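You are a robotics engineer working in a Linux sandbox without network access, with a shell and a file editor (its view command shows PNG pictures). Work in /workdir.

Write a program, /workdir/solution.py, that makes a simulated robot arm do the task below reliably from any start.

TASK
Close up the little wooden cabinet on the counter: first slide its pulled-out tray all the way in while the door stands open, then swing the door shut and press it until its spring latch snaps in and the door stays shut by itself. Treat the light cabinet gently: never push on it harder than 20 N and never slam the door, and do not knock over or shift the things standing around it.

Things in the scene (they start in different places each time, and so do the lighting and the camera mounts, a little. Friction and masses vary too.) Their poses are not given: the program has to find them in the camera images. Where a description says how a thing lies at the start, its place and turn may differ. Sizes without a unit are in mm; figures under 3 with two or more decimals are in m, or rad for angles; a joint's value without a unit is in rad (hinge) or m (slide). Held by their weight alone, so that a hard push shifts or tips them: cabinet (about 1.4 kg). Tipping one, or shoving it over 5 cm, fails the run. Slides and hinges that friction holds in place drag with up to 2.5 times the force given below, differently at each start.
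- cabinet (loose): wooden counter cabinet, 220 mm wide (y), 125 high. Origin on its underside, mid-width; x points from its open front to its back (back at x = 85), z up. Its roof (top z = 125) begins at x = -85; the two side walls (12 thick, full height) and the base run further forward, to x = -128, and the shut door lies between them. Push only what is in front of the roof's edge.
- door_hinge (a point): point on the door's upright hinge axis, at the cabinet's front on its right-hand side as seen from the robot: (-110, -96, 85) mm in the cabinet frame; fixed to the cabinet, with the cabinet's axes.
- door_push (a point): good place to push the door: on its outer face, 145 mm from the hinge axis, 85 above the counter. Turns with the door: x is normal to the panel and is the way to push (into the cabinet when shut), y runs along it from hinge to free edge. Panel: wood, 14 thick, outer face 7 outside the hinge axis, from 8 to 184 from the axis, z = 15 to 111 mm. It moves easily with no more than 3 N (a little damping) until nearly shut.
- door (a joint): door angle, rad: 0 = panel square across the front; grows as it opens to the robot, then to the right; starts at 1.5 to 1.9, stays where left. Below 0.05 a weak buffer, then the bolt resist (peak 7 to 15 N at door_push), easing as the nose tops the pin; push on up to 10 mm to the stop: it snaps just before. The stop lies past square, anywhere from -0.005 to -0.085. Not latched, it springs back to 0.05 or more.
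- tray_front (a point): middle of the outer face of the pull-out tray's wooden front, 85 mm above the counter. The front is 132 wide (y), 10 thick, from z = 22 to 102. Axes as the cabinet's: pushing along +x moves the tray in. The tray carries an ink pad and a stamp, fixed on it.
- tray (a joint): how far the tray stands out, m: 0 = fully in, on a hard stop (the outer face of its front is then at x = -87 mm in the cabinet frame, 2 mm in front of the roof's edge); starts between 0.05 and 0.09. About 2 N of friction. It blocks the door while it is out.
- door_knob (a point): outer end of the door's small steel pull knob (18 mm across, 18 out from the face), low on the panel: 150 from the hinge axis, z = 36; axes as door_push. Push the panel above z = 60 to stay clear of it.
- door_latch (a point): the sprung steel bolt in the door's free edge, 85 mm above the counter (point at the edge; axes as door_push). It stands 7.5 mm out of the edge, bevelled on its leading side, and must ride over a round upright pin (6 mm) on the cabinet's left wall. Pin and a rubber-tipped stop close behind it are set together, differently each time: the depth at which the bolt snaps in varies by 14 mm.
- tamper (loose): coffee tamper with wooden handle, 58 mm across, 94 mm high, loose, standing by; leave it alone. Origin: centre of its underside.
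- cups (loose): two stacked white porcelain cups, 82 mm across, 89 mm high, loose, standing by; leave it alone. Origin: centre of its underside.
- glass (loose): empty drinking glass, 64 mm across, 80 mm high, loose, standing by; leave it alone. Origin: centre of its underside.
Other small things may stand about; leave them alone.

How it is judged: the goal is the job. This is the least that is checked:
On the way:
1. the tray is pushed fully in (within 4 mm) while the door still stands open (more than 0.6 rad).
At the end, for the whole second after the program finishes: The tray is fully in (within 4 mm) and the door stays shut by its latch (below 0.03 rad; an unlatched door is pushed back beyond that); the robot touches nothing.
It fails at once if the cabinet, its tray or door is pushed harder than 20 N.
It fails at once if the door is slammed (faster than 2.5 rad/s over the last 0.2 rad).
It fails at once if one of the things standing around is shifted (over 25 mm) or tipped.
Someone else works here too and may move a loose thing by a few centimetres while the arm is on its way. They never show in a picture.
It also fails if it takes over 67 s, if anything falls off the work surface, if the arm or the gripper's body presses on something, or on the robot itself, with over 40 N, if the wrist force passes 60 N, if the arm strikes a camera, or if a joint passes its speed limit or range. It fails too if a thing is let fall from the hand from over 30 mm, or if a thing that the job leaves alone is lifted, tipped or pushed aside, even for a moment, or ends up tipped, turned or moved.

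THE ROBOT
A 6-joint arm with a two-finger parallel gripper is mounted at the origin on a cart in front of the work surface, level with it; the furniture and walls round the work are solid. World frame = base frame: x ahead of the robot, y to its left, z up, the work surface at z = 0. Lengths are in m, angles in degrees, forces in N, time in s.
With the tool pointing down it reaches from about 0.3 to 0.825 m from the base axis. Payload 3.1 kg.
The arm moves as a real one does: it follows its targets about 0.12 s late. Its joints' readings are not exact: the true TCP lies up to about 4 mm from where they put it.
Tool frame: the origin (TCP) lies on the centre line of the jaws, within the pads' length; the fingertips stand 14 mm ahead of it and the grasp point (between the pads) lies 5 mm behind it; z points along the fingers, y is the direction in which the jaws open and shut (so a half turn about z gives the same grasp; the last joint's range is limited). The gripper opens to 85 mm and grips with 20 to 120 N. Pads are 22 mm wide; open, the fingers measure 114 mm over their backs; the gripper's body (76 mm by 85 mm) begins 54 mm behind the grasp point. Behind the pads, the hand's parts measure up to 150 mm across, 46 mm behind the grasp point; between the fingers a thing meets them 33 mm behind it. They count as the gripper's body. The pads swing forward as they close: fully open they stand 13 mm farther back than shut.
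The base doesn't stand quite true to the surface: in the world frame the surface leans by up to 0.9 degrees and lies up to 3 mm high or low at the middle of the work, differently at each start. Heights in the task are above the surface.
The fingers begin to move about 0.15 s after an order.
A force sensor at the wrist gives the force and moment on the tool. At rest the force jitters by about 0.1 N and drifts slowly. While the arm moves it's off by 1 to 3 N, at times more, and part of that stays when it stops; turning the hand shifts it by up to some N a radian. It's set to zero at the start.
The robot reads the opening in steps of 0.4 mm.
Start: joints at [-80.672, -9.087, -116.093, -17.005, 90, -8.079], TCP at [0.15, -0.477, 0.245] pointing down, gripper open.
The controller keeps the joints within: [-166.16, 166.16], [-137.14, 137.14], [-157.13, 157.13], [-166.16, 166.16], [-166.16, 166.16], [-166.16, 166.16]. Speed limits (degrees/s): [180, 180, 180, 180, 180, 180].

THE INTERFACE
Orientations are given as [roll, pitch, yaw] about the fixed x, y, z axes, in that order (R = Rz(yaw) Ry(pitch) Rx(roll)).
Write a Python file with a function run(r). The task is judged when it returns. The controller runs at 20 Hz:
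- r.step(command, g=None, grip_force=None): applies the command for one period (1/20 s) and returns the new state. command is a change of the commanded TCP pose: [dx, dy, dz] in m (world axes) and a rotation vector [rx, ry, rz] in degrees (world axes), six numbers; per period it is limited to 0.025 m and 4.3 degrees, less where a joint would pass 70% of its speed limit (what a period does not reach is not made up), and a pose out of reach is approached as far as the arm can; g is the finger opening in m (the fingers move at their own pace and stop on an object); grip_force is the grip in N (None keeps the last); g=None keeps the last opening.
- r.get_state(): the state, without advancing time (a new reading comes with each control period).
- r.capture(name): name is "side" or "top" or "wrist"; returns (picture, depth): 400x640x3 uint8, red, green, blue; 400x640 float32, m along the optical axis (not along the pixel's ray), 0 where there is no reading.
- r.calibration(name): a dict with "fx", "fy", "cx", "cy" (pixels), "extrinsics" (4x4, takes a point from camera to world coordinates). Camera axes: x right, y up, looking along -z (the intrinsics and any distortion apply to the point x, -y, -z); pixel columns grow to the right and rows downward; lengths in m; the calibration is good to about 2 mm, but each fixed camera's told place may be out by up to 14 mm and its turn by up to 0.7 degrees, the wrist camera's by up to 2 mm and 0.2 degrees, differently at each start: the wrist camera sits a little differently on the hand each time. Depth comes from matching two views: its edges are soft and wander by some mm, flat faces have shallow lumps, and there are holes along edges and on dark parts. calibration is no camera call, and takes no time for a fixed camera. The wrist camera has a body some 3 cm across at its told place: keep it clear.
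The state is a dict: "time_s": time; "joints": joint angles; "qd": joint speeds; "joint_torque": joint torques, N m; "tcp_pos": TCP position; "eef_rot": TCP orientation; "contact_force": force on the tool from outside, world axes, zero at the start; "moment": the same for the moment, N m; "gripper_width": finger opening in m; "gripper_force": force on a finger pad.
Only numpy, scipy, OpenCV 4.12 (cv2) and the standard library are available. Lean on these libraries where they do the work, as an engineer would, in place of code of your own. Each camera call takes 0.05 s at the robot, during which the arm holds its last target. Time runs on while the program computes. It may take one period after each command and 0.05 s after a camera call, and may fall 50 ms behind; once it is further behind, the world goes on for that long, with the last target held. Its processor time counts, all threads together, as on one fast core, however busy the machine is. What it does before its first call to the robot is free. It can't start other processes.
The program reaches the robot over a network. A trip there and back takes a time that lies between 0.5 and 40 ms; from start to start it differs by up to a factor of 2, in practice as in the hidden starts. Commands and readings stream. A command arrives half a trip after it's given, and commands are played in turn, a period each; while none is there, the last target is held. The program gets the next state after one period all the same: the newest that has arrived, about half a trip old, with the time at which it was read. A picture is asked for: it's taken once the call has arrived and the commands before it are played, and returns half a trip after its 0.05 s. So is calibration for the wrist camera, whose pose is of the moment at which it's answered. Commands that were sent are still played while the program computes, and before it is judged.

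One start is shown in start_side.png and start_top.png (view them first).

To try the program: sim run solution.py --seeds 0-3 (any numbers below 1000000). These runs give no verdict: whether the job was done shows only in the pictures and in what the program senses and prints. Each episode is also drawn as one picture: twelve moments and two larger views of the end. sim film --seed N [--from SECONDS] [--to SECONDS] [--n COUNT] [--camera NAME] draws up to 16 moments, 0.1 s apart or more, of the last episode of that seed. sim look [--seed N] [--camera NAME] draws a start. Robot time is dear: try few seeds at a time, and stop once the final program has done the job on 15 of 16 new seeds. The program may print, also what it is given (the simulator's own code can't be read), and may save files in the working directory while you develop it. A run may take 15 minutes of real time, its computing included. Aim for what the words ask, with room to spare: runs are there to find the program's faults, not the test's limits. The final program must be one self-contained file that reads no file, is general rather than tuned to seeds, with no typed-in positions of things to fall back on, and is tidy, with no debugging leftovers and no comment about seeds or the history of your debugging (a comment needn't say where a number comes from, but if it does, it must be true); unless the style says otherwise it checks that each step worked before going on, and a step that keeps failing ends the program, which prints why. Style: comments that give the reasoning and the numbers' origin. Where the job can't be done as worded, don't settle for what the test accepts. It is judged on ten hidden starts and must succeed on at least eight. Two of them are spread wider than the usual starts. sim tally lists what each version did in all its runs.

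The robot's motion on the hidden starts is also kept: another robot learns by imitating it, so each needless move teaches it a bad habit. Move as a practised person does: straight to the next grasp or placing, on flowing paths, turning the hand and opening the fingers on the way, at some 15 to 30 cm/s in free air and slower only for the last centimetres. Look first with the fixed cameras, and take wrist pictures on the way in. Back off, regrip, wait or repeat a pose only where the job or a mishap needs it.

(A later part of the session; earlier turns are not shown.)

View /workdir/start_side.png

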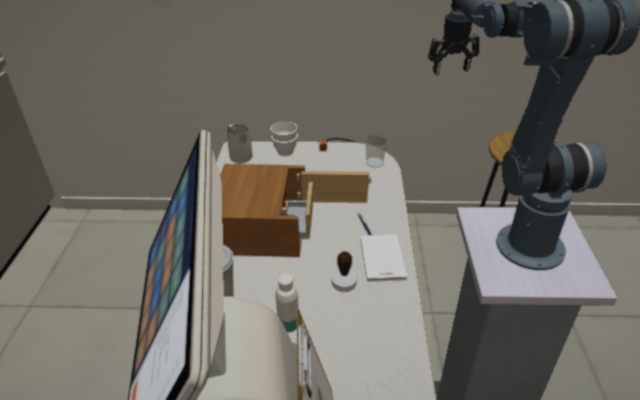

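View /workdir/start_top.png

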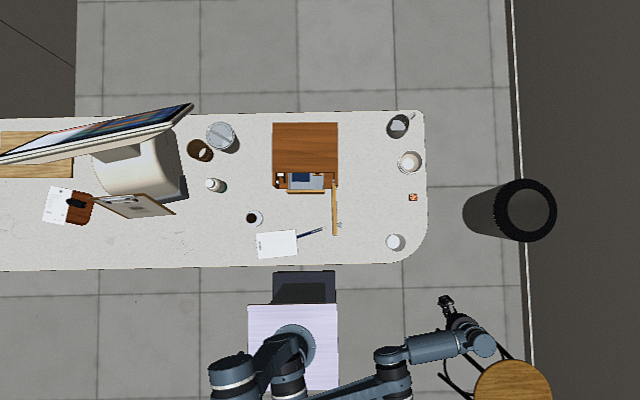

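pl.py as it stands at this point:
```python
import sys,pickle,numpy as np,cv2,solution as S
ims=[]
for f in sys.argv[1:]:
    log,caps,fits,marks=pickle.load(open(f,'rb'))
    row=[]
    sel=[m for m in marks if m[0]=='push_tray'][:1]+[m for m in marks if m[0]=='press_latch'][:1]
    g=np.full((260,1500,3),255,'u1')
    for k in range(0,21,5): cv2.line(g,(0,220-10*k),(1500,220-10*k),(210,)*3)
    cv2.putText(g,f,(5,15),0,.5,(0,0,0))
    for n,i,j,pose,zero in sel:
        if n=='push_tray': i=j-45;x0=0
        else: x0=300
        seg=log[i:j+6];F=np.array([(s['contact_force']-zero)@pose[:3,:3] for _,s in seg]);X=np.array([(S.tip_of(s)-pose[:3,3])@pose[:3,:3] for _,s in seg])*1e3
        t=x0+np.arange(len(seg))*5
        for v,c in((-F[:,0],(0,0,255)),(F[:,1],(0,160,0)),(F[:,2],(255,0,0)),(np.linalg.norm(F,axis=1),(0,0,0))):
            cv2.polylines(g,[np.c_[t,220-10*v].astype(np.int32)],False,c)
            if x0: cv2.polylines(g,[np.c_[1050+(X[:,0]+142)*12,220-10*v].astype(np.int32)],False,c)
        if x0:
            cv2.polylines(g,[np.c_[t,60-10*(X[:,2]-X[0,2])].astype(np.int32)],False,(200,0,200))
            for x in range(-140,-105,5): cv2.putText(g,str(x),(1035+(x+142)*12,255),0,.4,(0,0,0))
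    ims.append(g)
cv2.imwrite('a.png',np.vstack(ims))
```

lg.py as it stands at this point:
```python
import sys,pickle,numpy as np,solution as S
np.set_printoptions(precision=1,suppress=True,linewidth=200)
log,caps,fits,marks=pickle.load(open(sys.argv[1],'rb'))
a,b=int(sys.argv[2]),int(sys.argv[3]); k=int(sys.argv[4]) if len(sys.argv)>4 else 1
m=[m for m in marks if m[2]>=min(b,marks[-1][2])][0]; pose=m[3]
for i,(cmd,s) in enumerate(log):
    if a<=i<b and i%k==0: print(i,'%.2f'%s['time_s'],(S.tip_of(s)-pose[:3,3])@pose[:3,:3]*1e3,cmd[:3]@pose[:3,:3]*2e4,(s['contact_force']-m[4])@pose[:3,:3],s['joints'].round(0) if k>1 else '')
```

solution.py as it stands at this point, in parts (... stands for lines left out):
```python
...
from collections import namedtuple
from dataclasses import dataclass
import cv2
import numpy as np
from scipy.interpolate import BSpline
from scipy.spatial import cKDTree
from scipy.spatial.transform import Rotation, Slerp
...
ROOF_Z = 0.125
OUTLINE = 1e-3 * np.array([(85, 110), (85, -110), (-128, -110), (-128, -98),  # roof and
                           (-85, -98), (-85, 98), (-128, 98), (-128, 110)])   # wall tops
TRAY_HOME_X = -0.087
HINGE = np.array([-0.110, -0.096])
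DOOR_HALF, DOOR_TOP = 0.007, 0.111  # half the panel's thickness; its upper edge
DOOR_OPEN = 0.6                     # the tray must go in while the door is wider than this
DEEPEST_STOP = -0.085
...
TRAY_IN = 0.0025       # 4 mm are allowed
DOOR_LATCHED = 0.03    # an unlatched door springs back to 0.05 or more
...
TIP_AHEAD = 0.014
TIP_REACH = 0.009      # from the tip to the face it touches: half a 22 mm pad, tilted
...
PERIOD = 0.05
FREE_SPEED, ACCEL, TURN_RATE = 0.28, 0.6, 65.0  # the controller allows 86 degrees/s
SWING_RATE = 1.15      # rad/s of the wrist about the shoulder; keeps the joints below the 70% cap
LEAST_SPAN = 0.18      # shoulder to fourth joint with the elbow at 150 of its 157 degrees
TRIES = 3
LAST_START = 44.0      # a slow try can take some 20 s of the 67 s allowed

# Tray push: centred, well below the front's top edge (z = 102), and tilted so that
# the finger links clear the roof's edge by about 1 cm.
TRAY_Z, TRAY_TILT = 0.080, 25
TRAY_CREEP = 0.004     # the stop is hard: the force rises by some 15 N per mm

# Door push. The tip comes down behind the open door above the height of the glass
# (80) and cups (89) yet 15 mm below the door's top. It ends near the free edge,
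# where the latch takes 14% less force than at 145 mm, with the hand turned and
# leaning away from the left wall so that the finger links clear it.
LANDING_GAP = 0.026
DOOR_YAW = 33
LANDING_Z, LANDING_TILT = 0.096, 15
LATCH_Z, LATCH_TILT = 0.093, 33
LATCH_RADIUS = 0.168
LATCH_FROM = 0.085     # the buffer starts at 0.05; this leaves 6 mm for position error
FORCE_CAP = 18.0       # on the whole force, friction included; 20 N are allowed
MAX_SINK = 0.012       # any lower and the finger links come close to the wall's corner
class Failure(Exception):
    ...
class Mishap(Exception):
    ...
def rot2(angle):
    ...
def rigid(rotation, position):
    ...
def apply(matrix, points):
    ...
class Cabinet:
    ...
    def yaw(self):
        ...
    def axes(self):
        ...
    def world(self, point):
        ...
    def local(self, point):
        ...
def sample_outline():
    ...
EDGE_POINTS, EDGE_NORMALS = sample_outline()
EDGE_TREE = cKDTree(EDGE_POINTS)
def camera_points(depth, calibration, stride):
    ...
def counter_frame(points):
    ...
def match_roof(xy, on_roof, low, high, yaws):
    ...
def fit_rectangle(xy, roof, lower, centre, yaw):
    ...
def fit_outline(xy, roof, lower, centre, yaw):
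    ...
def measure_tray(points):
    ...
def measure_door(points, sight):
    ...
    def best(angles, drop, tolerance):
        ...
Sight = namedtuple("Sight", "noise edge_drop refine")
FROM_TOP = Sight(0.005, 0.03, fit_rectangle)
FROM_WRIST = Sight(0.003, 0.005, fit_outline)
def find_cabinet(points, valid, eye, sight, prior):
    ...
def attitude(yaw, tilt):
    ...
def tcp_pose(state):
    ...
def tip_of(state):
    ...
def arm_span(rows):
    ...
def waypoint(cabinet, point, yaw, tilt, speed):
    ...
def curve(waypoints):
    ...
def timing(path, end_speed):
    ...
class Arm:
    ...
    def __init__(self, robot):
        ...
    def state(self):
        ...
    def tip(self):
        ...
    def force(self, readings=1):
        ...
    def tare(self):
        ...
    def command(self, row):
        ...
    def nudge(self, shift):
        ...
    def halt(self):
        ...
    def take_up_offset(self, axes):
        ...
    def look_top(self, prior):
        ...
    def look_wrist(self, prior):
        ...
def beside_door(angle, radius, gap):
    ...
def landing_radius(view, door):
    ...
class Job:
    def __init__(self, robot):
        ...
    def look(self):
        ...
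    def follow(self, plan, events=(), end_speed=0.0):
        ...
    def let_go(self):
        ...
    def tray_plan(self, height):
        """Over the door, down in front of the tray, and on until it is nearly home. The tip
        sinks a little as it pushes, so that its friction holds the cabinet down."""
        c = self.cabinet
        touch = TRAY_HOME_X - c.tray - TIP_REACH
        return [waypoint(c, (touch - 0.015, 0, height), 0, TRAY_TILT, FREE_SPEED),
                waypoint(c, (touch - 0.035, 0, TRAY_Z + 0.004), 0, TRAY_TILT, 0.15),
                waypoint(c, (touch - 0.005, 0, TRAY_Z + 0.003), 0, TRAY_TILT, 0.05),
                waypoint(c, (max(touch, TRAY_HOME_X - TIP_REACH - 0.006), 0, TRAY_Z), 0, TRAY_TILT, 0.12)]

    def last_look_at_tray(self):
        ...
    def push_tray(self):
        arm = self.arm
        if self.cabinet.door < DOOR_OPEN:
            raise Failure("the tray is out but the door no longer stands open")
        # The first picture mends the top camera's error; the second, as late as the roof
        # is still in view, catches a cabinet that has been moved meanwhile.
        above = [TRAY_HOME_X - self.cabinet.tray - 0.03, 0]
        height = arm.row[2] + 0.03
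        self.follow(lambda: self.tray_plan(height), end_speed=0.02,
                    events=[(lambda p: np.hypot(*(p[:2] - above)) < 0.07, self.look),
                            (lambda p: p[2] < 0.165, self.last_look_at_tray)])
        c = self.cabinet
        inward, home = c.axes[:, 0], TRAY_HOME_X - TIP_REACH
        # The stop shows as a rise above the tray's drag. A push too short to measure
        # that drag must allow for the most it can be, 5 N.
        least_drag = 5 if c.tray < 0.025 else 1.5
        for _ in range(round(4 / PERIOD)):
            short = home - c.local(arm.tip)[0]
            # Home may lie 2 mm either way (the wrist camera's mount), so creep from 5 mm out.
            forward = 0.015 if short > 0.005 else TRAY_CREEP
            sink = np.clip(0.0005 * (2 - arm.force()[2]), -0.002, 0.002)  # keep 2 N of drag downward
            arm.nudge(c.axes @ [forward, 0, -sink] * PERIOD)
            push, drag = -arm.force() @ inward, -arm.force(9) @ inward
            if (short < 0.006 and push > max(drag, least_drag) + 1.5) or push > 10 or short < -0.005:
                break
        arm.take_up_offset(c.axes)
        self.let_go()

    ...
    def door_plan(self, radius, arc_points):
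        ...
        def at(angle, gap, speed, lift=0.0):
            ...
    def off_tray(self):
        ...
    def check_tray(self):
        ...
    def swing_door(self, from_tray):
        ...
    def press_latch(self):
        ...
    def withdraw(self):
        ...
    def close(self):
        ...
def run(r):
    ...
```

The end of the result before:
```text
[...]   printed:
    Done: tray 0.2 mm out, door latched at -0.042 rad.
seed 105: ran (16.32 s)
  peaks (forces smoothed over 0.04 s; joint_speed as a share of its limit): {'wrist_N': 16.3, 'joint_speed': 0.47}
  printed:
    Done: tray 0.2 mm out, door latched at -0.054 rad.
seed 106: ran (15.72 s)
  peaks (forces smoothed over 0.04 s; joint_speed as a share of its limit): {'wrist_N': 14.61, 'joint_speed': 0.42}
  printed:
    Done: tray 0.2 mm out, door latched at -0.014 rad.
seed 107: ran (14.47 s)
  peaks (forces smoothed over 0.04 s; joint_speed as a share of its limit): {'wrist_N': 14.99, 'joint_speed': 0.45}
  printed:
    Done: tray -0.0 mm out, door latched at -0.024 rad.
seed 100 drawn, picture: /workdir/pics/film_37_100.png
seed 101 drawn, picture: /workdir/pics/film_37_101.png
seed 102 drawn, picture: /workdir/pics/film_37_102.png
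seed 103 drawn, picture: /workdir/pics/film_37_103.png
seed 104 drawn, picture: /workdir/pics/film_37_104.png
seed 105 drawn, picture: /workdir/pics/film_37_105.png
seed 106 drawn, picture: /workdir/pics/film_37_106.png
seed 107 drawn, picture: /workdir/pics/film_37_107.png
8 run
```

```bash
cd /workdir; sim run solution.py --seeds 108-115 | grep -v drawn
cat > fin.py <<'E'
import cv2,numpy as np,glob,subprocess
ims=[]
for s in range(100,116):
    f=cv2.imread(sorted(glob.glob('pics/film_*_%d.png'%s))[-1])
    a=cv2.resize(f[675:,:600],(280,210)); cv2.putText(a,str(s),(3,18),0,.6,(0,0,255),2)
    ims.append(np.hstack([a,f[785:995,820:1040]]))
cv2.imwrite('a.png',np.vstack([np.hstack(ims[i:i+4]) for i in range(0,16,4)]))
E
python3 fin.py; sim film --seed 105 --from 0 --to 16.2 --n 2 --camera top
```

View /workdir/a.png

```text
seed 108: ran (16.04 s)
  peaks (forces smoothed over 0.04 s; joint_speed as a share of its limit): {'wrist_N': 15.18, 'joint_speed': 0.47}
  printed:
    Done: tray 0.1 mm out, door latched at -0.024 rad.
seed 109: ran (14.17 s)
  peaks (forces smoothed over 0.04 s; joint_speed as a share of its limit): {'wrist_N': 14.06, 'joint_speed': 0.44}
  printed:
    Done: tray -0.1 mm out, door latched at 0.000 rad.
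seed 110: ran (15.42 s)
  peaks (forces smoothed over 0.04 s; joint_speed as a share of its limit): {'wrist_N': 13.25, 'joint_speed': 0.47}
  printed:
    Done: tray 0.1 mm out, door latched at 0.006 rad.
seed 111: ran (16.33 s)
  peaks (forces smoothed over 0.04 s; joint_speed as a share of its limit): {'wrist_N': 13.7, 'joint_speed': 0.42}
  printed:
    Done: tray 0.0 mm out, door latched at -0.046 rad.
seed 112: ran (16.26 s)
  peaks (forces smoothed over 0.04 s; joint_speed as a share of its limit): {'wrist_N': 15.57, 'joint_speed': 0.51}
  printed:
    Done: tray -0.0 mm out, door latched at -0.050 rad.
seed 113: ran (14.22 s)
  peaks (forces smoothed over 0.04 s; joint_speed as a share of its limit): {'wrist_N': 15.1, 'joint_speed': 0.48}
  printed:
    Done: tray 0.1 mm out, door latched at -0.026 rad.
seed 114: ran (15.23 s)
  peaks (forces smoothed over 0.04 s; joint_speed as a share of its limit): {'wrist_N': 13.4, 'joint_speed': 0.45}
  printed:
    Done: tray -0.1 mm out, door latched at -0.020 rad.
seed 115: ran (13.74 s)
  peaks (forces smoothed over 0.04 s; joint_speed as a share of its limit): {'wrist_N': 20.0, 'joint_speed': 0.5}
  printed:
    Done: tray 0.1 mm out, door latched at -0.036 rad.
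8 run
picture: /workdir/pics/part_1_105.png
```

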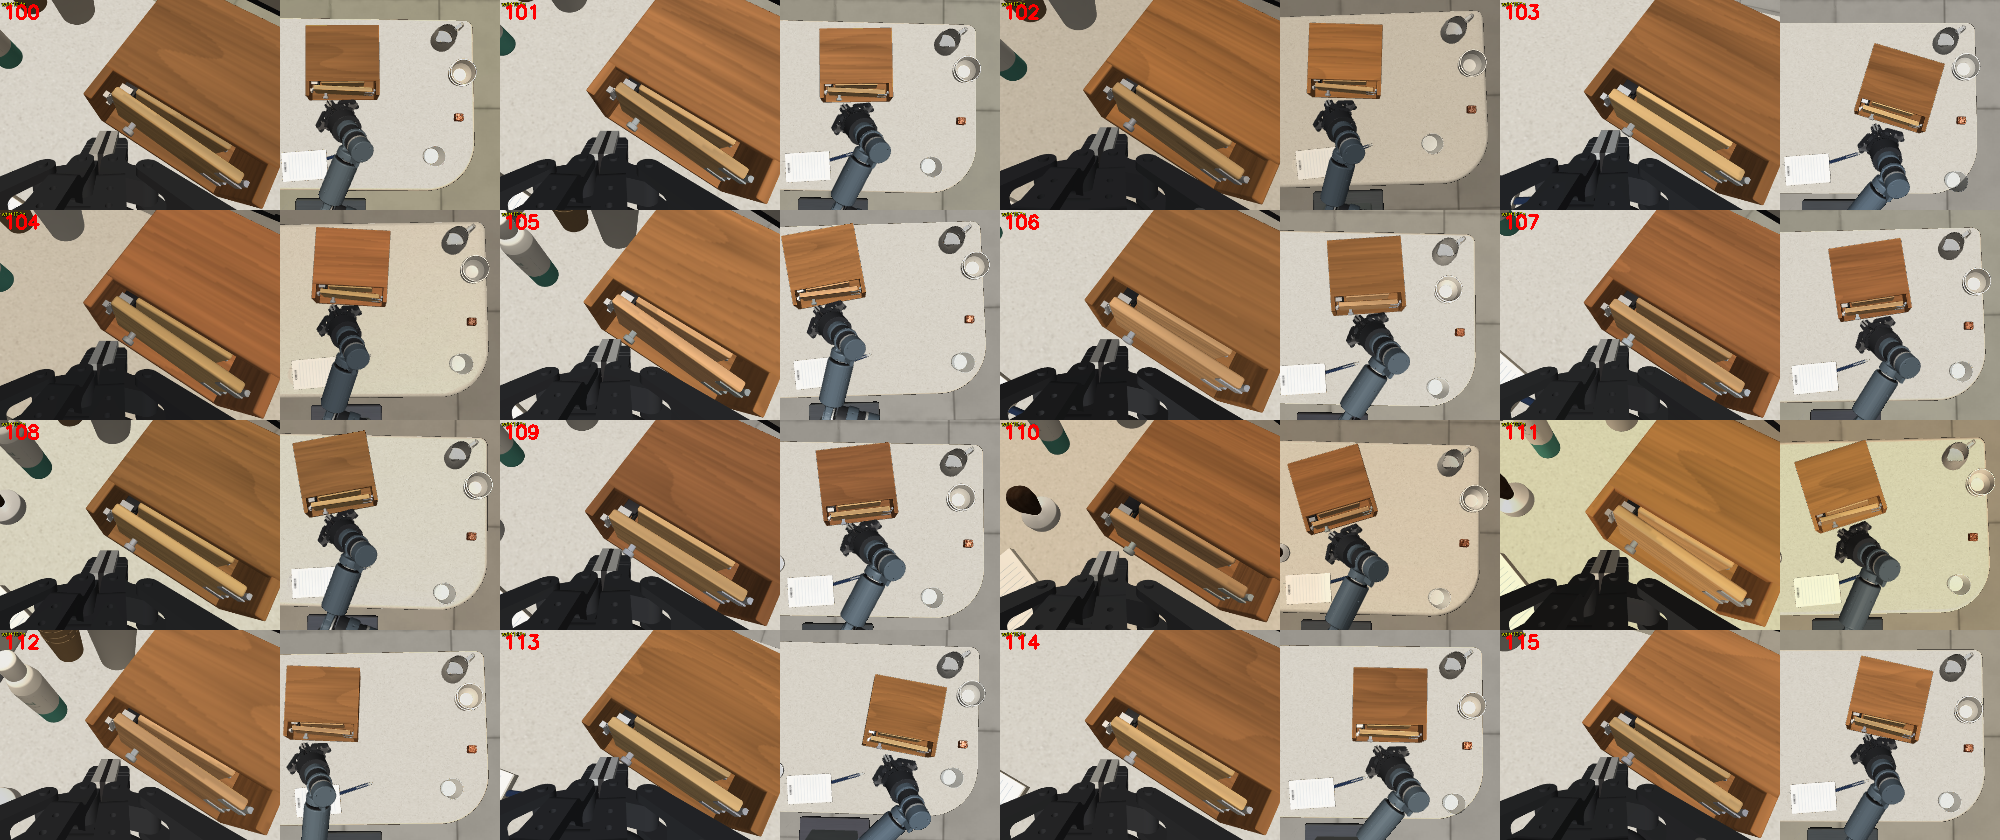

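```bash
cd /workdir; sim run dev.py --seeds 115 | tee out.txt; f=$(grep -o 'data/r_[0-9]*.pkl' out.txt); python3 pl.py $f; python3 lg.py $f 34 92
```

View /workdir/a.png

```text
seed 115: ran (13.74 s)
  peaks (forces smoothed over 0.04 s; joint_speed as a share of its limit): {'wrist_N': 20.0, 'joint_speed': 0.5}
  printed:
    top 0 [ 678.4 -193.4   -9.9] yaw -13.7 tray 52.2 door 1.526
    wrist 36 [ 686.2 -190.9   -7.8] yaw -12.5 tray 55.1 door 1.514
    wrist 46 [ 686.5 -191.9   -8.3] yaw -12.5 tray 55.1 door 1.504
      push_tray 0 79 tip [-97.9  -2.2  85.5] zero [-0.2  0.3  0.3] maxF 19.5
    top 79 [ 677.9 -191.9  -10.2] yaw -12.1 tray -0.1 door 1.484
      radius 0.168
    wrist 93 [ 685.5 -191.5   -6.2] yaw -12.4 tray 0.1 door 1.504
      press_latch 154 220 tip [-117.9   69.8   88.9] zero [-0.7 -1.2 -0.4] maxF 13.9
    wrist 240 [ 687.  -191.6   -7.5] yaw -13.1 tray nan door -0.036
    Done: tray 0.1 mm out, door latched at -0.036 rad.
    data/r_2898.pkl elbow -148.5 [0.076, 0.028, 0.028, 0.048, 0.028, 0.028]
seed 115 drawn, picture: /workdir/pics/film_46_115.png
1 run
34 1.83 [-236.   -89.1  230.1] [143.2 203.9 -54.6] [-0.3  1.7  0.1] 
35 1.88 [-228.4  -78.7  228. ] [139.6 200.  -63.6] [ 1.1 -0.2  0.9] 
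36 2.00 [-213.7  -55.3  221.5] [140.  195.5 -72.2] [-0.3  3.  -1.4] 
37 2.05 [-209.   -47.   221.1] [137.6 188.1 -84.1] [-0.7  1.   2.3] 
38 2.10 [-204.3  -40.6  218.4] [126.5 169.9 -95.7] [0.4 0.3 1.6] 
39 2.15 [-199.4  -33.7  213.5] [ 105.4  139.1 -102.2] [0.7 1.4 0.7] 
40 2.20 [-194.2  -25.7  208.1] [  81.8  106.3 -106. ] [-0.1  1.6  0. ] 
41 2.25 [-189.5  -17.5  202. ] [  58.4   75.4 -108. ] [ 0.2  1.5 -0.9] 
42 2.30 [-184.9  -10.3  196.7] [  36.9   49.2 -112.1] [1.5 1.4 1.1] 
43 2.35 [-181.2   -4.2  191.6] [  15.8   25.9 -119.6] [2.  2.8 1. ] 
44 2.40 [-178.5   -1.2  186.3] [  -6.2    4.4 -138.4] [-0.2  2.5 -0.5] 
45 2.45 [-176.     0.6  181.9] [ -16.5   -0.2 -170.1] [0.5 1.6 0.1] 
46 2.58 [-174.3    1.7  168.5] [ -18.9   -0.3 -197.7] [ 1.   1.5 -0.9] 
47 2.62 [-173.6    1.5  166.3] [ -15.4   -1.1 -195.5] [1.3 1.1 2.6] 
48 2.67 [-173.5    1.9  160.8] [ -10.9   -1.7 -187.6] [2.  1.  1.9] 
49 2.73 [-174.2    2.2  152.1] [  -5.9   -2.2 -179.4] [0.9 0.5 0.1] 
50 2.77 [-174.8    2.5  143. ] [  -0.2   -2.4 -170.5] [0.9 1.2 0.4] 
51 2.83 [-175.2    2.7  133.9] [   6.8   -2.4 -160.6] [0.9 0.8 0.4] 
52 2.88 [-175.3    2.9  125.1] [  16.1   -2.2 -149.3] [1.1 1.1 0.8] 
53 2.92 [-175.2    2.9  116.7] [  27.3   -1.8 -124.8] [ 1.8  1.5 -0.7] 
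54 2.98 [-175.7    3.2  107.9] [ 38.3  -1.2 -88.7] [0.6 2.7 0.5] 
55 3.02 [-176.4    3.4   99.4] [ 45.8  -0.4 -48.5] [-0.2  1.  -1.4] 
56 3.08 [-175.6    3.2   93.4] [ 52.7  -0.1 -15.1] [-0.3  0.8 -1.1] 
57 3.12 [-173.7    2.7   89.8] [77.9 -0.1 -2.9] [-0.1  2.  -0. ] 
58 3.17 [-171.    2.   88.] [89.  -0.1 -3.8] [-0.5  0.8  0.3] 
59 3.23 [-167.     1.3   87.6] [85.1 -0.1 -3.9] [0.7 1.  0.8] 
60 3.27 [-162.2    0.6   88.3] [83.2 -0.1 -4. ] [0.8 2.6 1.2] 
61 3.33 [-157.3   -0.1   88.9] [82.8 -0.1 -4.1] [0.5 3.2 1.5] 
62 3.38 [-153.    -0.7   88.2] [83.5 -0.1 -4.2] [0.3 2.6 0.8] 
63 3.42 [-148.9   -0.9   87.8] [85.  -0.1 -4.3] [-4.4  2.6  5.3] 
64 3.48 [-144.4   -1.    87.7] [87.4 -0.1 -4.5] [-4.2  2.   5.1] 
65 3.52 [-140.1   -1.    87.3] [90.4 -0.1 -4.7] [-3.5  2.   5.2] 
66 3.58 [-135.8   -1.2   86.7] [94.2 -0.1 -5. ] [-5.1  2.3  5.8] 
67 3.62 [-131.4   -1.4   86.1] [98.8 -0.1 -5.3] [-4.2  2.3  5. ] 
68 3.67 [-126.8   -1.5   85.6] [104.2  -0.2  -5.6] [-4.6  1.6  5.1] 
69 3.73 [-122.    -1.6   85.3] [110.2  -0.2  -6. ] [-4.8  2.   6.4] 
70 3.77 [-116.9   -1.7   84.9] [100.4  -0.1  -5.5] [-4.4  1.3  5.6] 
71 3.83 [-111.7   -1.8   84.6] [69.1 -0.1 -3.8] [-3.9  1.5  5. ] 
72 3.88 [-106.9   -1.8   84.3] [37.9 -0.1 -2.1] [-3.2  2.5  5.3] 
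73 3.92 [-102.9   -2.    84. ] [15.  -0.   1.3] [-3.   2.1  5.6] 
74 3.98 [-100.3   -2.1   83.7] [15.  -0.   1.5] [-3.2  2.3  4.7] 
75 4.03 [-98.7  -2.2  83.5] [15. -0.  1.] [-3.6  2.3  4.5] 
76 4.08 [-97.6  -2.2  83.4] [ 4.  -0.   0.9] [-3.6  2.7  3.9] 
77 4.12 [-97.   -2.3  83.4] [ 4.  -0.   0.6] [-11.1   3.5   7.7] 
78 4.17 [-96.8  -2.2  83.3] [-40.    0.1  -0. ] [-16.4   3.7  10.8] 
79 4.29 [-96.8  -2.2  83.3] [-39.4   2.    9. ] [-16.3   3.6  11. ] 
80 4.34 [-96.8  -2.2  83.3] [-38.7   2.    9.7] [-16.2   3.7  11. ] 
81 4.39 [-97.2  -2.2  83.1] [-57.7   2.9  16. ] [-3.2  2.1  5.1] 
82 4.44 [-99.5  -2.8  81.3] [-99.    5.   32.6] [ 0.5  1.  -0. ] 
83 4.49 [-103.    -3.3   80.7] [-124.7    6.1   51.8] [0.4 1.5 0.6] 
84 4.54 [-107.3   -3.5   82.1] [-145.7    6.9   79.4] [0.2 1.5 0.8] 
85 4.59 [-112.7   -3.5   84.7] [-150.9    6.8  111.6] [0.3 0.3 1.8] 
86 4.64 [-119.1   -3.3   88.1] [-132.9    5.5  135.2] [ 1.4  0.6 -0.7] 
87 4.69 [-125.5   -3.3   94.1] [-112.1    4.1  158. ] [0.5 0.7 1.3] 
88 4.74 [-131.7   -3.5  101. ] [-91.7   2.6 183.6] [-0.1  0.8 -0.4] 
89 4.79 [-137.7   -3.6  108.2] [-64.7   1.1 191.2] [-1.3  1.6 -1.8] 
90 4.84 [-142.6   -3.8  116.6] [-44.8  -5.2 165.8] [0.4 1.5 0.1] 
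91 4.89 [-146.4   -4.   125.9] [-55.8 -26.3 137.8] [0.4 0.7 1.2]
```

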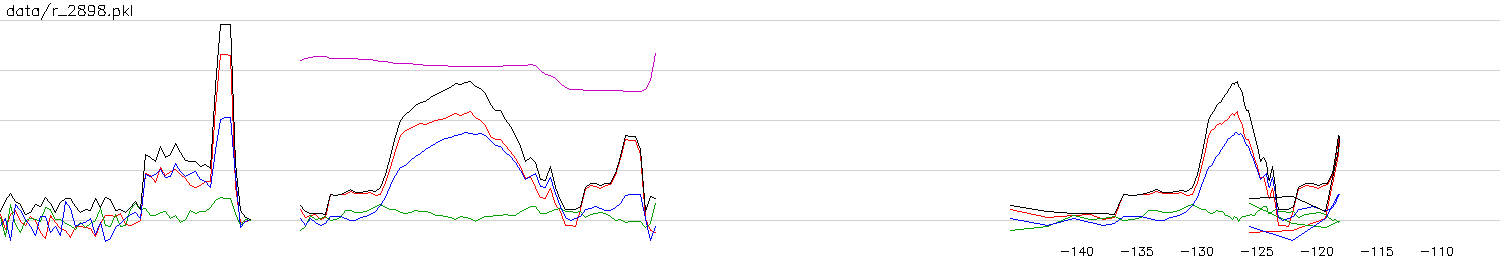

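```bash
cd /workdir; python3 - <<'E'
s=open('solution.py').read()
def rep(a,b):
    global s
    assert s.count(a)==1,a
    s=s.replace(a,b)
rep("TRAY_HOME_X - TIP_REACH - 0.006)","TRAY_HOME_X - TIP_REACH - 0.012)")
rep("TRAY_CREEP = 0.004     # the stop is hard: the force rises by some 15 N per mm","TRAY_CREEP = 0.0035    # the stop is hard: the force rises by 15 to 25 N per mm")
rep('''            # Home may lie 2 mm either way (the wrist camera's mount), so creep from 5 mm out.
            forward = 0.015 if short > 0.005 else TRAY_CREEP
            sink = np.clip(0.0005 *''','''            # Home may lie 2 mm either way (the wrist camera's mount), so be down to a creep
            # 4 mm out. The speed tapers over 0.4 s, slowly enough for the lagging arm to follow.
            forward = np.clip((short - 0.004) / 0.4, TRAY_CREEP, 0.02)
            sink = np.clip(0.0008 *''')
rep("range(round(4 / PERIOD))","range(round(5 / PERIOD))")
open('solution.py','w').write(s)
E
sim run dev.py --seeds 115,4 | tee out.txt; f=$(grep -o 'data/r_[0-9]*.pkl' out.txt|head -1);  python3 lg.py $f 68 100
```

```text
seed 115: ran (14.84 s)
  peaks (forces smoothed over 0.04 s; joint_speed as a share of its limit): {'wrist_N': 15.08, 'joint_speed': 0.5}
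  printed:
    top 0 [ 678.4 -193.4   -9.9] yaw -13.7 tray 52.2 door 1.526
    wrist 36 [ 686.3 -190.7   -7.8] yaw -12.5 tray 55.1 door 1.512
    wrist 46 [ 686.6 -192.2   -8.2] yaw -12.5 tray 55.3 door 1.502
      push_tray 0 98 tip [-98.2  -2.4  85.8] zero [-0.   0.2  0.3] maxF 10.3
    top 98 [ 677.1 -194.4  -10.2] yaw -13.7 tray 2.1 door 1.514
      radius 0.168
    wrist 112 [ 685.4 -191.8   -6.2] yaw -12.6 tray 0.2 door 1.504
      press_latch 173 242 tip [-118.2   69.4   89. ] zero [-0.4 -0.8  0.4] maxF 14.3
    wrist 262 [ 686.9 -191.9   -7.6] yaw -13.2 tray nan door -0.034
    Done: tray 0.2 mm out, door latched at -0.034 rad.
    data/r_2943.pkl elbow -148.6 [0.076, 0.028, 0.028, 0.056, 0.02, 0.02]
seed 4: ran (16.76 s)
  peaks (forces smoothed over 0.04 s; joint_speed as a share of its limit): {'wrist_N': 15.24, 'joint_speed': 0.44}
  printed:
    top 0 [721.7 -16.5 -15.3] yaw 9.9 tray 61.0 door 1.782
    wrist 43 [728.6 -27.6  -8.5] yaw 10.4 tray 65.5 door 1.746
    wrist 54 [730.5 -25.3  -7.4] yaw 10.6 tray 65.6 door 1.752
      push_tray 0 115 tip [-97.3  -2.5  81.9] zero [0.4 0.2 0.5] maxF 9.2
    top 115 [722.4 -17.3 -15.5] yaw 11.7 tray 13.2 door 1.700
      radius 0.168
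    wrist 129 [730.4 -25.1  -6.9] yaw 10.7 tray 0.1 door 1.750
      press_latch 197 281 tip [-115.6   71.6   88. ] zero [ 1.  -0.5  1.1] maxF 14.7
    wrist 301 [731.8 -25.4  -6.8] yaw 10.3 tray nan door -0.048
    Done: tray 0.1 mm out, door latched at -0.048 rad.
    data/r_2942.pkl elbow -140.9 [0.052, 0.024, 0.024, 0.032, 0.02, 0.02]
seed 4 drawn, picture: /workdir/pics/film_48_4.png
seed 115 drawn, picture: /workdir/pics/film_48_115.png
2 run
68 3.67 [-127.7   -1.9   85.7] [109.    0.   -6.5] [-4.9  1.1  4.3] 
69 3.73 [-122.8   -2.    85.4] [100.6   0.   -6.1] [-5.1  1.7  5.7] 
70 3.77 [-117.6   -2.1   85. ] [68.8  0.  -4.2] [-4.4  0.9  4.8] 
71 3.83 [-112.8   -2.2   84.7] [38.3  0.  -2.4] [-3.8  1.1  4.1] 
72 3.88 [-108.9   -2.3   84.3] [20.   0.   1.8] [-3.2  2.   4.2] 
73 3.92 [-106.2   -2.4   84. ] [20.   0.   1.9] [-3.3  1.6  4.5] 
74 3.98 [-104.4   -2.4   83.8] [18.3  0.   2. ] [-3.8  1.6  4.1] 
75 4.03 [-103.1   -2.4   83.8] [13.9  0.   1.8] [-4.   1.4  4. ] 
76 4.08 [-102.    -2.4   83.8] [10.5  0.   1.8] [-3.9  1.8  3.4] 
77 4.12 [-101.2   -2.4   83.8] [7.9 0.  1.2] [-4.1  1.6  3.3] 
78 4.17 [-100.6   -2.4   83.8] [5.8 0.  1.2] [-4.   2.   3.5] 
79 4.22 [-100.1   -2.5   83.8] [4.3 0.  1.3] [-4.2  2.   3.5] 
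80 4.28 [-99.8  -2.4  83.8] [3.5 0.  1.4] [-3.8  2.6  3.2] 
81 4.33 [-99.5  -2.5  83.9] [3.5 0.  1.1] [-3.7  2.7  3.2] 
82 4.38 [-99.3  -2.5  83.9] [3.5 0.  1.1] [-3.8  3.   3. ] 
83 4.42 [-99.1  -2.5  83.8] [3.5 0.  0.9] [-3.9  3.1  3. ] 
84 4.47 [-99.   -2.5  83.9] [3.5 0.  0.9] [-4.   3.3  3. ] 
85 4.53 [-98.8  -2.5  83.9] [3.5 0.  1. ] [-4.   3.5  2.9] 
86 4.58 [-98.6  -2.5  83.9] [3.5 0.  0.8] [-3.8  3.5  2.8] 
87 4.62 [-98.5  -2.6  83.9] [3.5 0.  0.8] [-3.7  3.7  2.3] 
88 4.67 [-98.3  -2.5  83.9] [3.5 0.  0.4] [-3.8  3.8  2.1] 
89 4.72 [-98.2  -2.6  83.9] [3.5 0.  0.2] [-3.9  3.7  2.1] 
90 4.78 [-98.   -2.6  83.9] [3.5 0.  0.2] [-3.8  4.1  1.8] 
91 4.83 [-97.9  -2.6  83.9] [ 3.5  0.  -0. ] [-3.9  3.8  2.1] 
92 4.88 [-97.7  -2.5  84. ] [3.5 0.  0.2] [-3.6  3.9  2.2] 
93 4.92 [-97.5  -2.5  83.9] [3.5 0.  0.3] [-3.6  3.9  2. ] 
94 4.97 [-97.3  -2.6  83.9] [3.5 0.  0.1] [-3.5  4.1  2. ] 
95 5.03 [-97.2  -2.6  83.9] [3.5 0.  0.1] [-5.1  4.1  2.7] 
96 5.08 [-97.1  -2.5  83.9] [3.5 0.  0.7] [-7.   4.1  3.5] 
97 5.12 [-97.1  -2.5  83.8] [-40.  -0.  -0.] [-8.6  4.2  4.4] 
98 5.24 [-97.1  -2.5  83.9] [-39.1   2.1   8.7] [-8.7  4.3  4.5] 
99 5.29 [-97.1  -2.5  83.9] [-38.4   2.1   9.4] [-8.4  4.2  4.5]
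```

```bash
cd /workdir; sim run solution.py --seeds 200-215 | grep -v -e drawn -e printed | tee out.txt
for s in $(seq 200 215); do p=$(sim film --seed $s --from 0 --to 40 --n 2 --camera top | awk '{print $2}'); cp $p lk/e$s.png; done
python3 - <<'E'
import cv2,numpy as np
ims=[]
for s in range(200,216):
    f=cv2.imread('lk/e%d.png'%s,0)
    if s==200: print(f.shape)
    h,w=f.shape; a,b=f[:,:w//2],f[:,w//2:w//2*2]
    im=np.dstack([a,b,b]); H,W=a.shape
    im=cv2.resize(im[int(.22*H):int(.72*H),int(.25*W):int(.75*W)],(480,360)); cv2.putText(im,str(s),(3,18),0,.6,(0,0,255),2); ims.append(im)
cv2.imwrite('a.png',np.vstack([np.hstack(ims[i:i+4]) for i in range(0,16,4)]))
E
```

View /workdir/a.png

```text
seed 200: ran (16.72 s)
  peaks (forces smoothed over 0.04 s; joint_speed as a share of its limit): {'wrist_N': 15.26, 'joint_speed': 0.46}
    Done: tray 0.2 mm out, door latched at -0.028 rad.
seed 201: ran (15.33 s)
  peaks (forces smoothed over 0.04 s; joint_speed as a share of its limit): {'wrist_N': 12.81, 'joint_speed': 0.43}
    Done: tray 0.2 mm out, door latched at 0.002 rad.
seed 202: ran (18.14 s)
  peaks (forces smoothed over 0.04 s; joint_speed as a share of its limit): {'wrist_N': 15.46, 'joint_speed': 0.46}
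    Done: tray 0.1 mm out, door latched at -0.032 rad.
seed 203: ran (16.97 s)
  peaks (forces smoothed over 0.04 s; joint_speed as a share of its limit): {'wrist_N': 14.36, 'joint_speed': 0.45}
    Done: tray 0.3 mm out, door latched at -0.036 rad.
seed 204: ran (15.67 s)
  peaks (forces smoothed over 0.04 s; joint_speed as a share of its limit): {'wrist_N': 13.47, 'joint_speed': 0.5}
    Done: tray 0.0 mm out, door latched at 0.006 rad.
seed 205: ran (16.02 s)
  peaks (forces smoothed over 0.04 s; joint_speed as a share of its limit): {'wrist_N': 14.22, 'joint_speed': 0.47}
    Done: tray 0.1 mm out, door latched at -0.024 rad.
seed 206: ran (16.93 s)
  peaks (forces smoothed over 0.04 s; joint_speed as a share of its limit): {'wrist_N': 13.43, 'joint_speed': 0.44}
    Done: tray 0.1 mm out, door latched at -0.052 rad.
seed 207: ran (16.67 s)
  peaks (forces smoothed over 0.04 s; joint_speed as a share of its limit): {'wrist_N': 14.27, 'joint_speed': 0.45}
    Done: tray 0.0 mm out, door latched at -0.052 rad.
seed 208: ran (18.75 s)
  peaks (forces smoothed over 0.04 s; joint_speed as a share of its limit): {'wrist_N': 15.35, 'joint_speed': 0.42}
    Done: tray -0.1 mm out, door latched at -0.052 rad.
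seed 209: ran (15.77 s)
  peaks (forces smoothed over 0.04 s; joint_speed as a share of its limit): {'wrist_N': 13.51, 'joint_speed': 0.49}
    Done: tray -0.1 mm out, door latched at -0.044 rad.
seed 210: ran (16.18 s)
  peaks (forces smoothed over 0.04 s; joint_speed as a share of its limit): {'wrist_N': 12.99, 'joint_speed': 0.49}
    Done: tray 0.0 mm out, door latched at -0.020 rad.
seed 211: ran (18.19 s)
  peaks (forces smoothed over 0.04 s; joint_speed as a share of its limit): {'wrist_N': 15.59, 'joint_speed': 0.47}
    Done: tray 0.0 mm out, door latched at -0.058 rad.
seed 212: ran (18.33 s)
  peaks (forces smoothed over 0.04 s; joint_speed as a share of its limit): {'wrist_N': 16.44, 'joint_speed': 0.47}
    Done: tray 0.1 mm out, door latched at -0.062 rad.
seed 213: ran (18.41 s)
  peaks (forces smoothed over 0.04 s; joint_speed as a share of its limit): {'wrist_N': 15.98, 'joint_speed': 0.46}
    Done: tray 0.1 mm out, door latched at -0.052 rad.
seed 214: ran (17.12 s)
  peaks (forces smoothed over 0.04 s; joint_speed as a share of its limit): {'wrist_N': 14.75, 'joint_speed': 0.41}
    Done: tray 0.0 mm out, door latched at -0.062 rad.
seed 215: ran (15.89 s)
  peaks (forces smoothed over 0.04 s; joint_speed as a share of its limit): {'wrist_N': 14.13, 'joint_speed': 0.42}
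    Done: tray 0.1 mm out, door latched at -0.024 rad.
16 run
(450, 1200)
```

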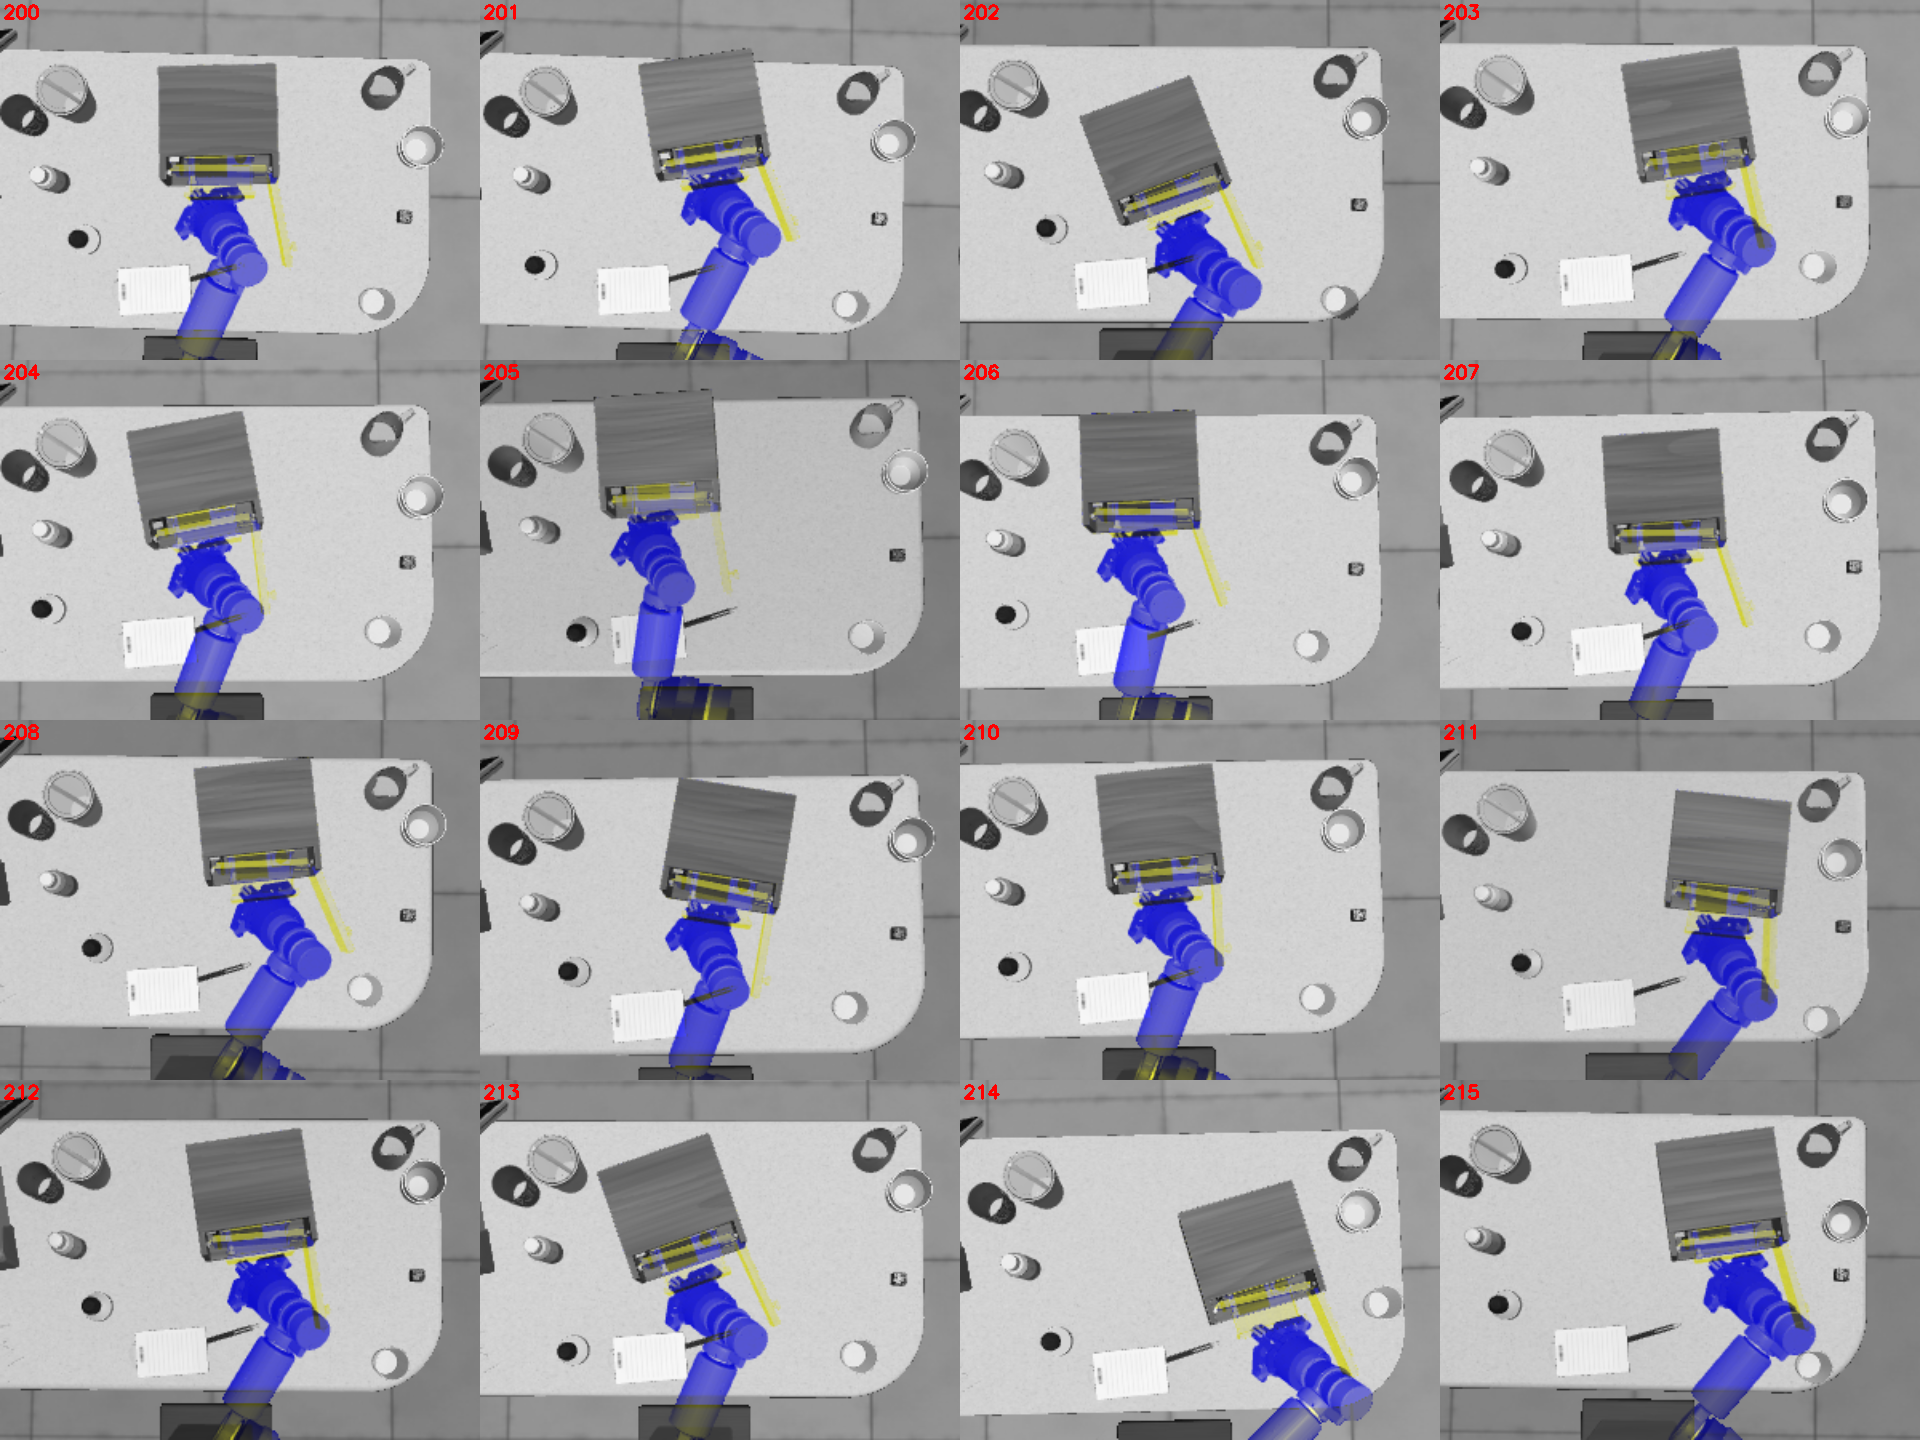

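```bash
cd /workdir; sim tally | tail -25; grep -n -i -E "seed|open\(|pickle|debug" solution.py; rm -rf lk __pycache__; mkdir -p dev_tools; mv cap.py v.py v2.py per0.py per1.py ex1.py fk.py t?.py lg.py pl.py df.py geo.py hand.py fin.py fault.py dev.py env.npy out.txt a.png b.png c.png data dev_tools/; ls
```

```text
version 1, cap.py: 6 runs, on seeds 0-5; peak wrist force 0 N, highest fall 0 mm, largest shift of a thing to be left alone 0 mm
version 2, ex1.py: 1 runs, on seeds 2; peak wrist force 10 N, highest fall 0 mm, largest shift of a thing to be left alone 0 mm
version 3, dev.py: 4 runs, on seeds 2-3; peak wrist force 14 N, highest fall 0 mm, largest shift of a thing to be left alone 0 mm
version 4, dev.py: 16 runs, on seeds 2-10,26,44,46,59,65; peak wrist force 16 N, highest fall 0 mm, largest shift of a thing to be left alone 0 mm
version 5, fault.py: 2 runs, on seeds 65; peak wrist force 14 N, highest fall 0 mm, largest shift of a thing to be left alone 0 mm
version 6, solution.py: 16 runs, on seeds 100-115; peak wrist force 20 N, highest fall 0 mm, largest shift of a thing to be left alone 0 mm
version 7, dev.py: 3 runs, on seeds 4,115; peak wrist force 20 N, highest fall 0 mm, largest shift of a thing to be left alone 0 mm
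version 8, solution.py as it stands: 16 runs, on seeds 200-215; peak wrist force 16 N, highest fall 0 mm, largest shift of a thing to be left alone 0 mm
dev_tools
pics
solution.py
start_side.png
start_top.png
```

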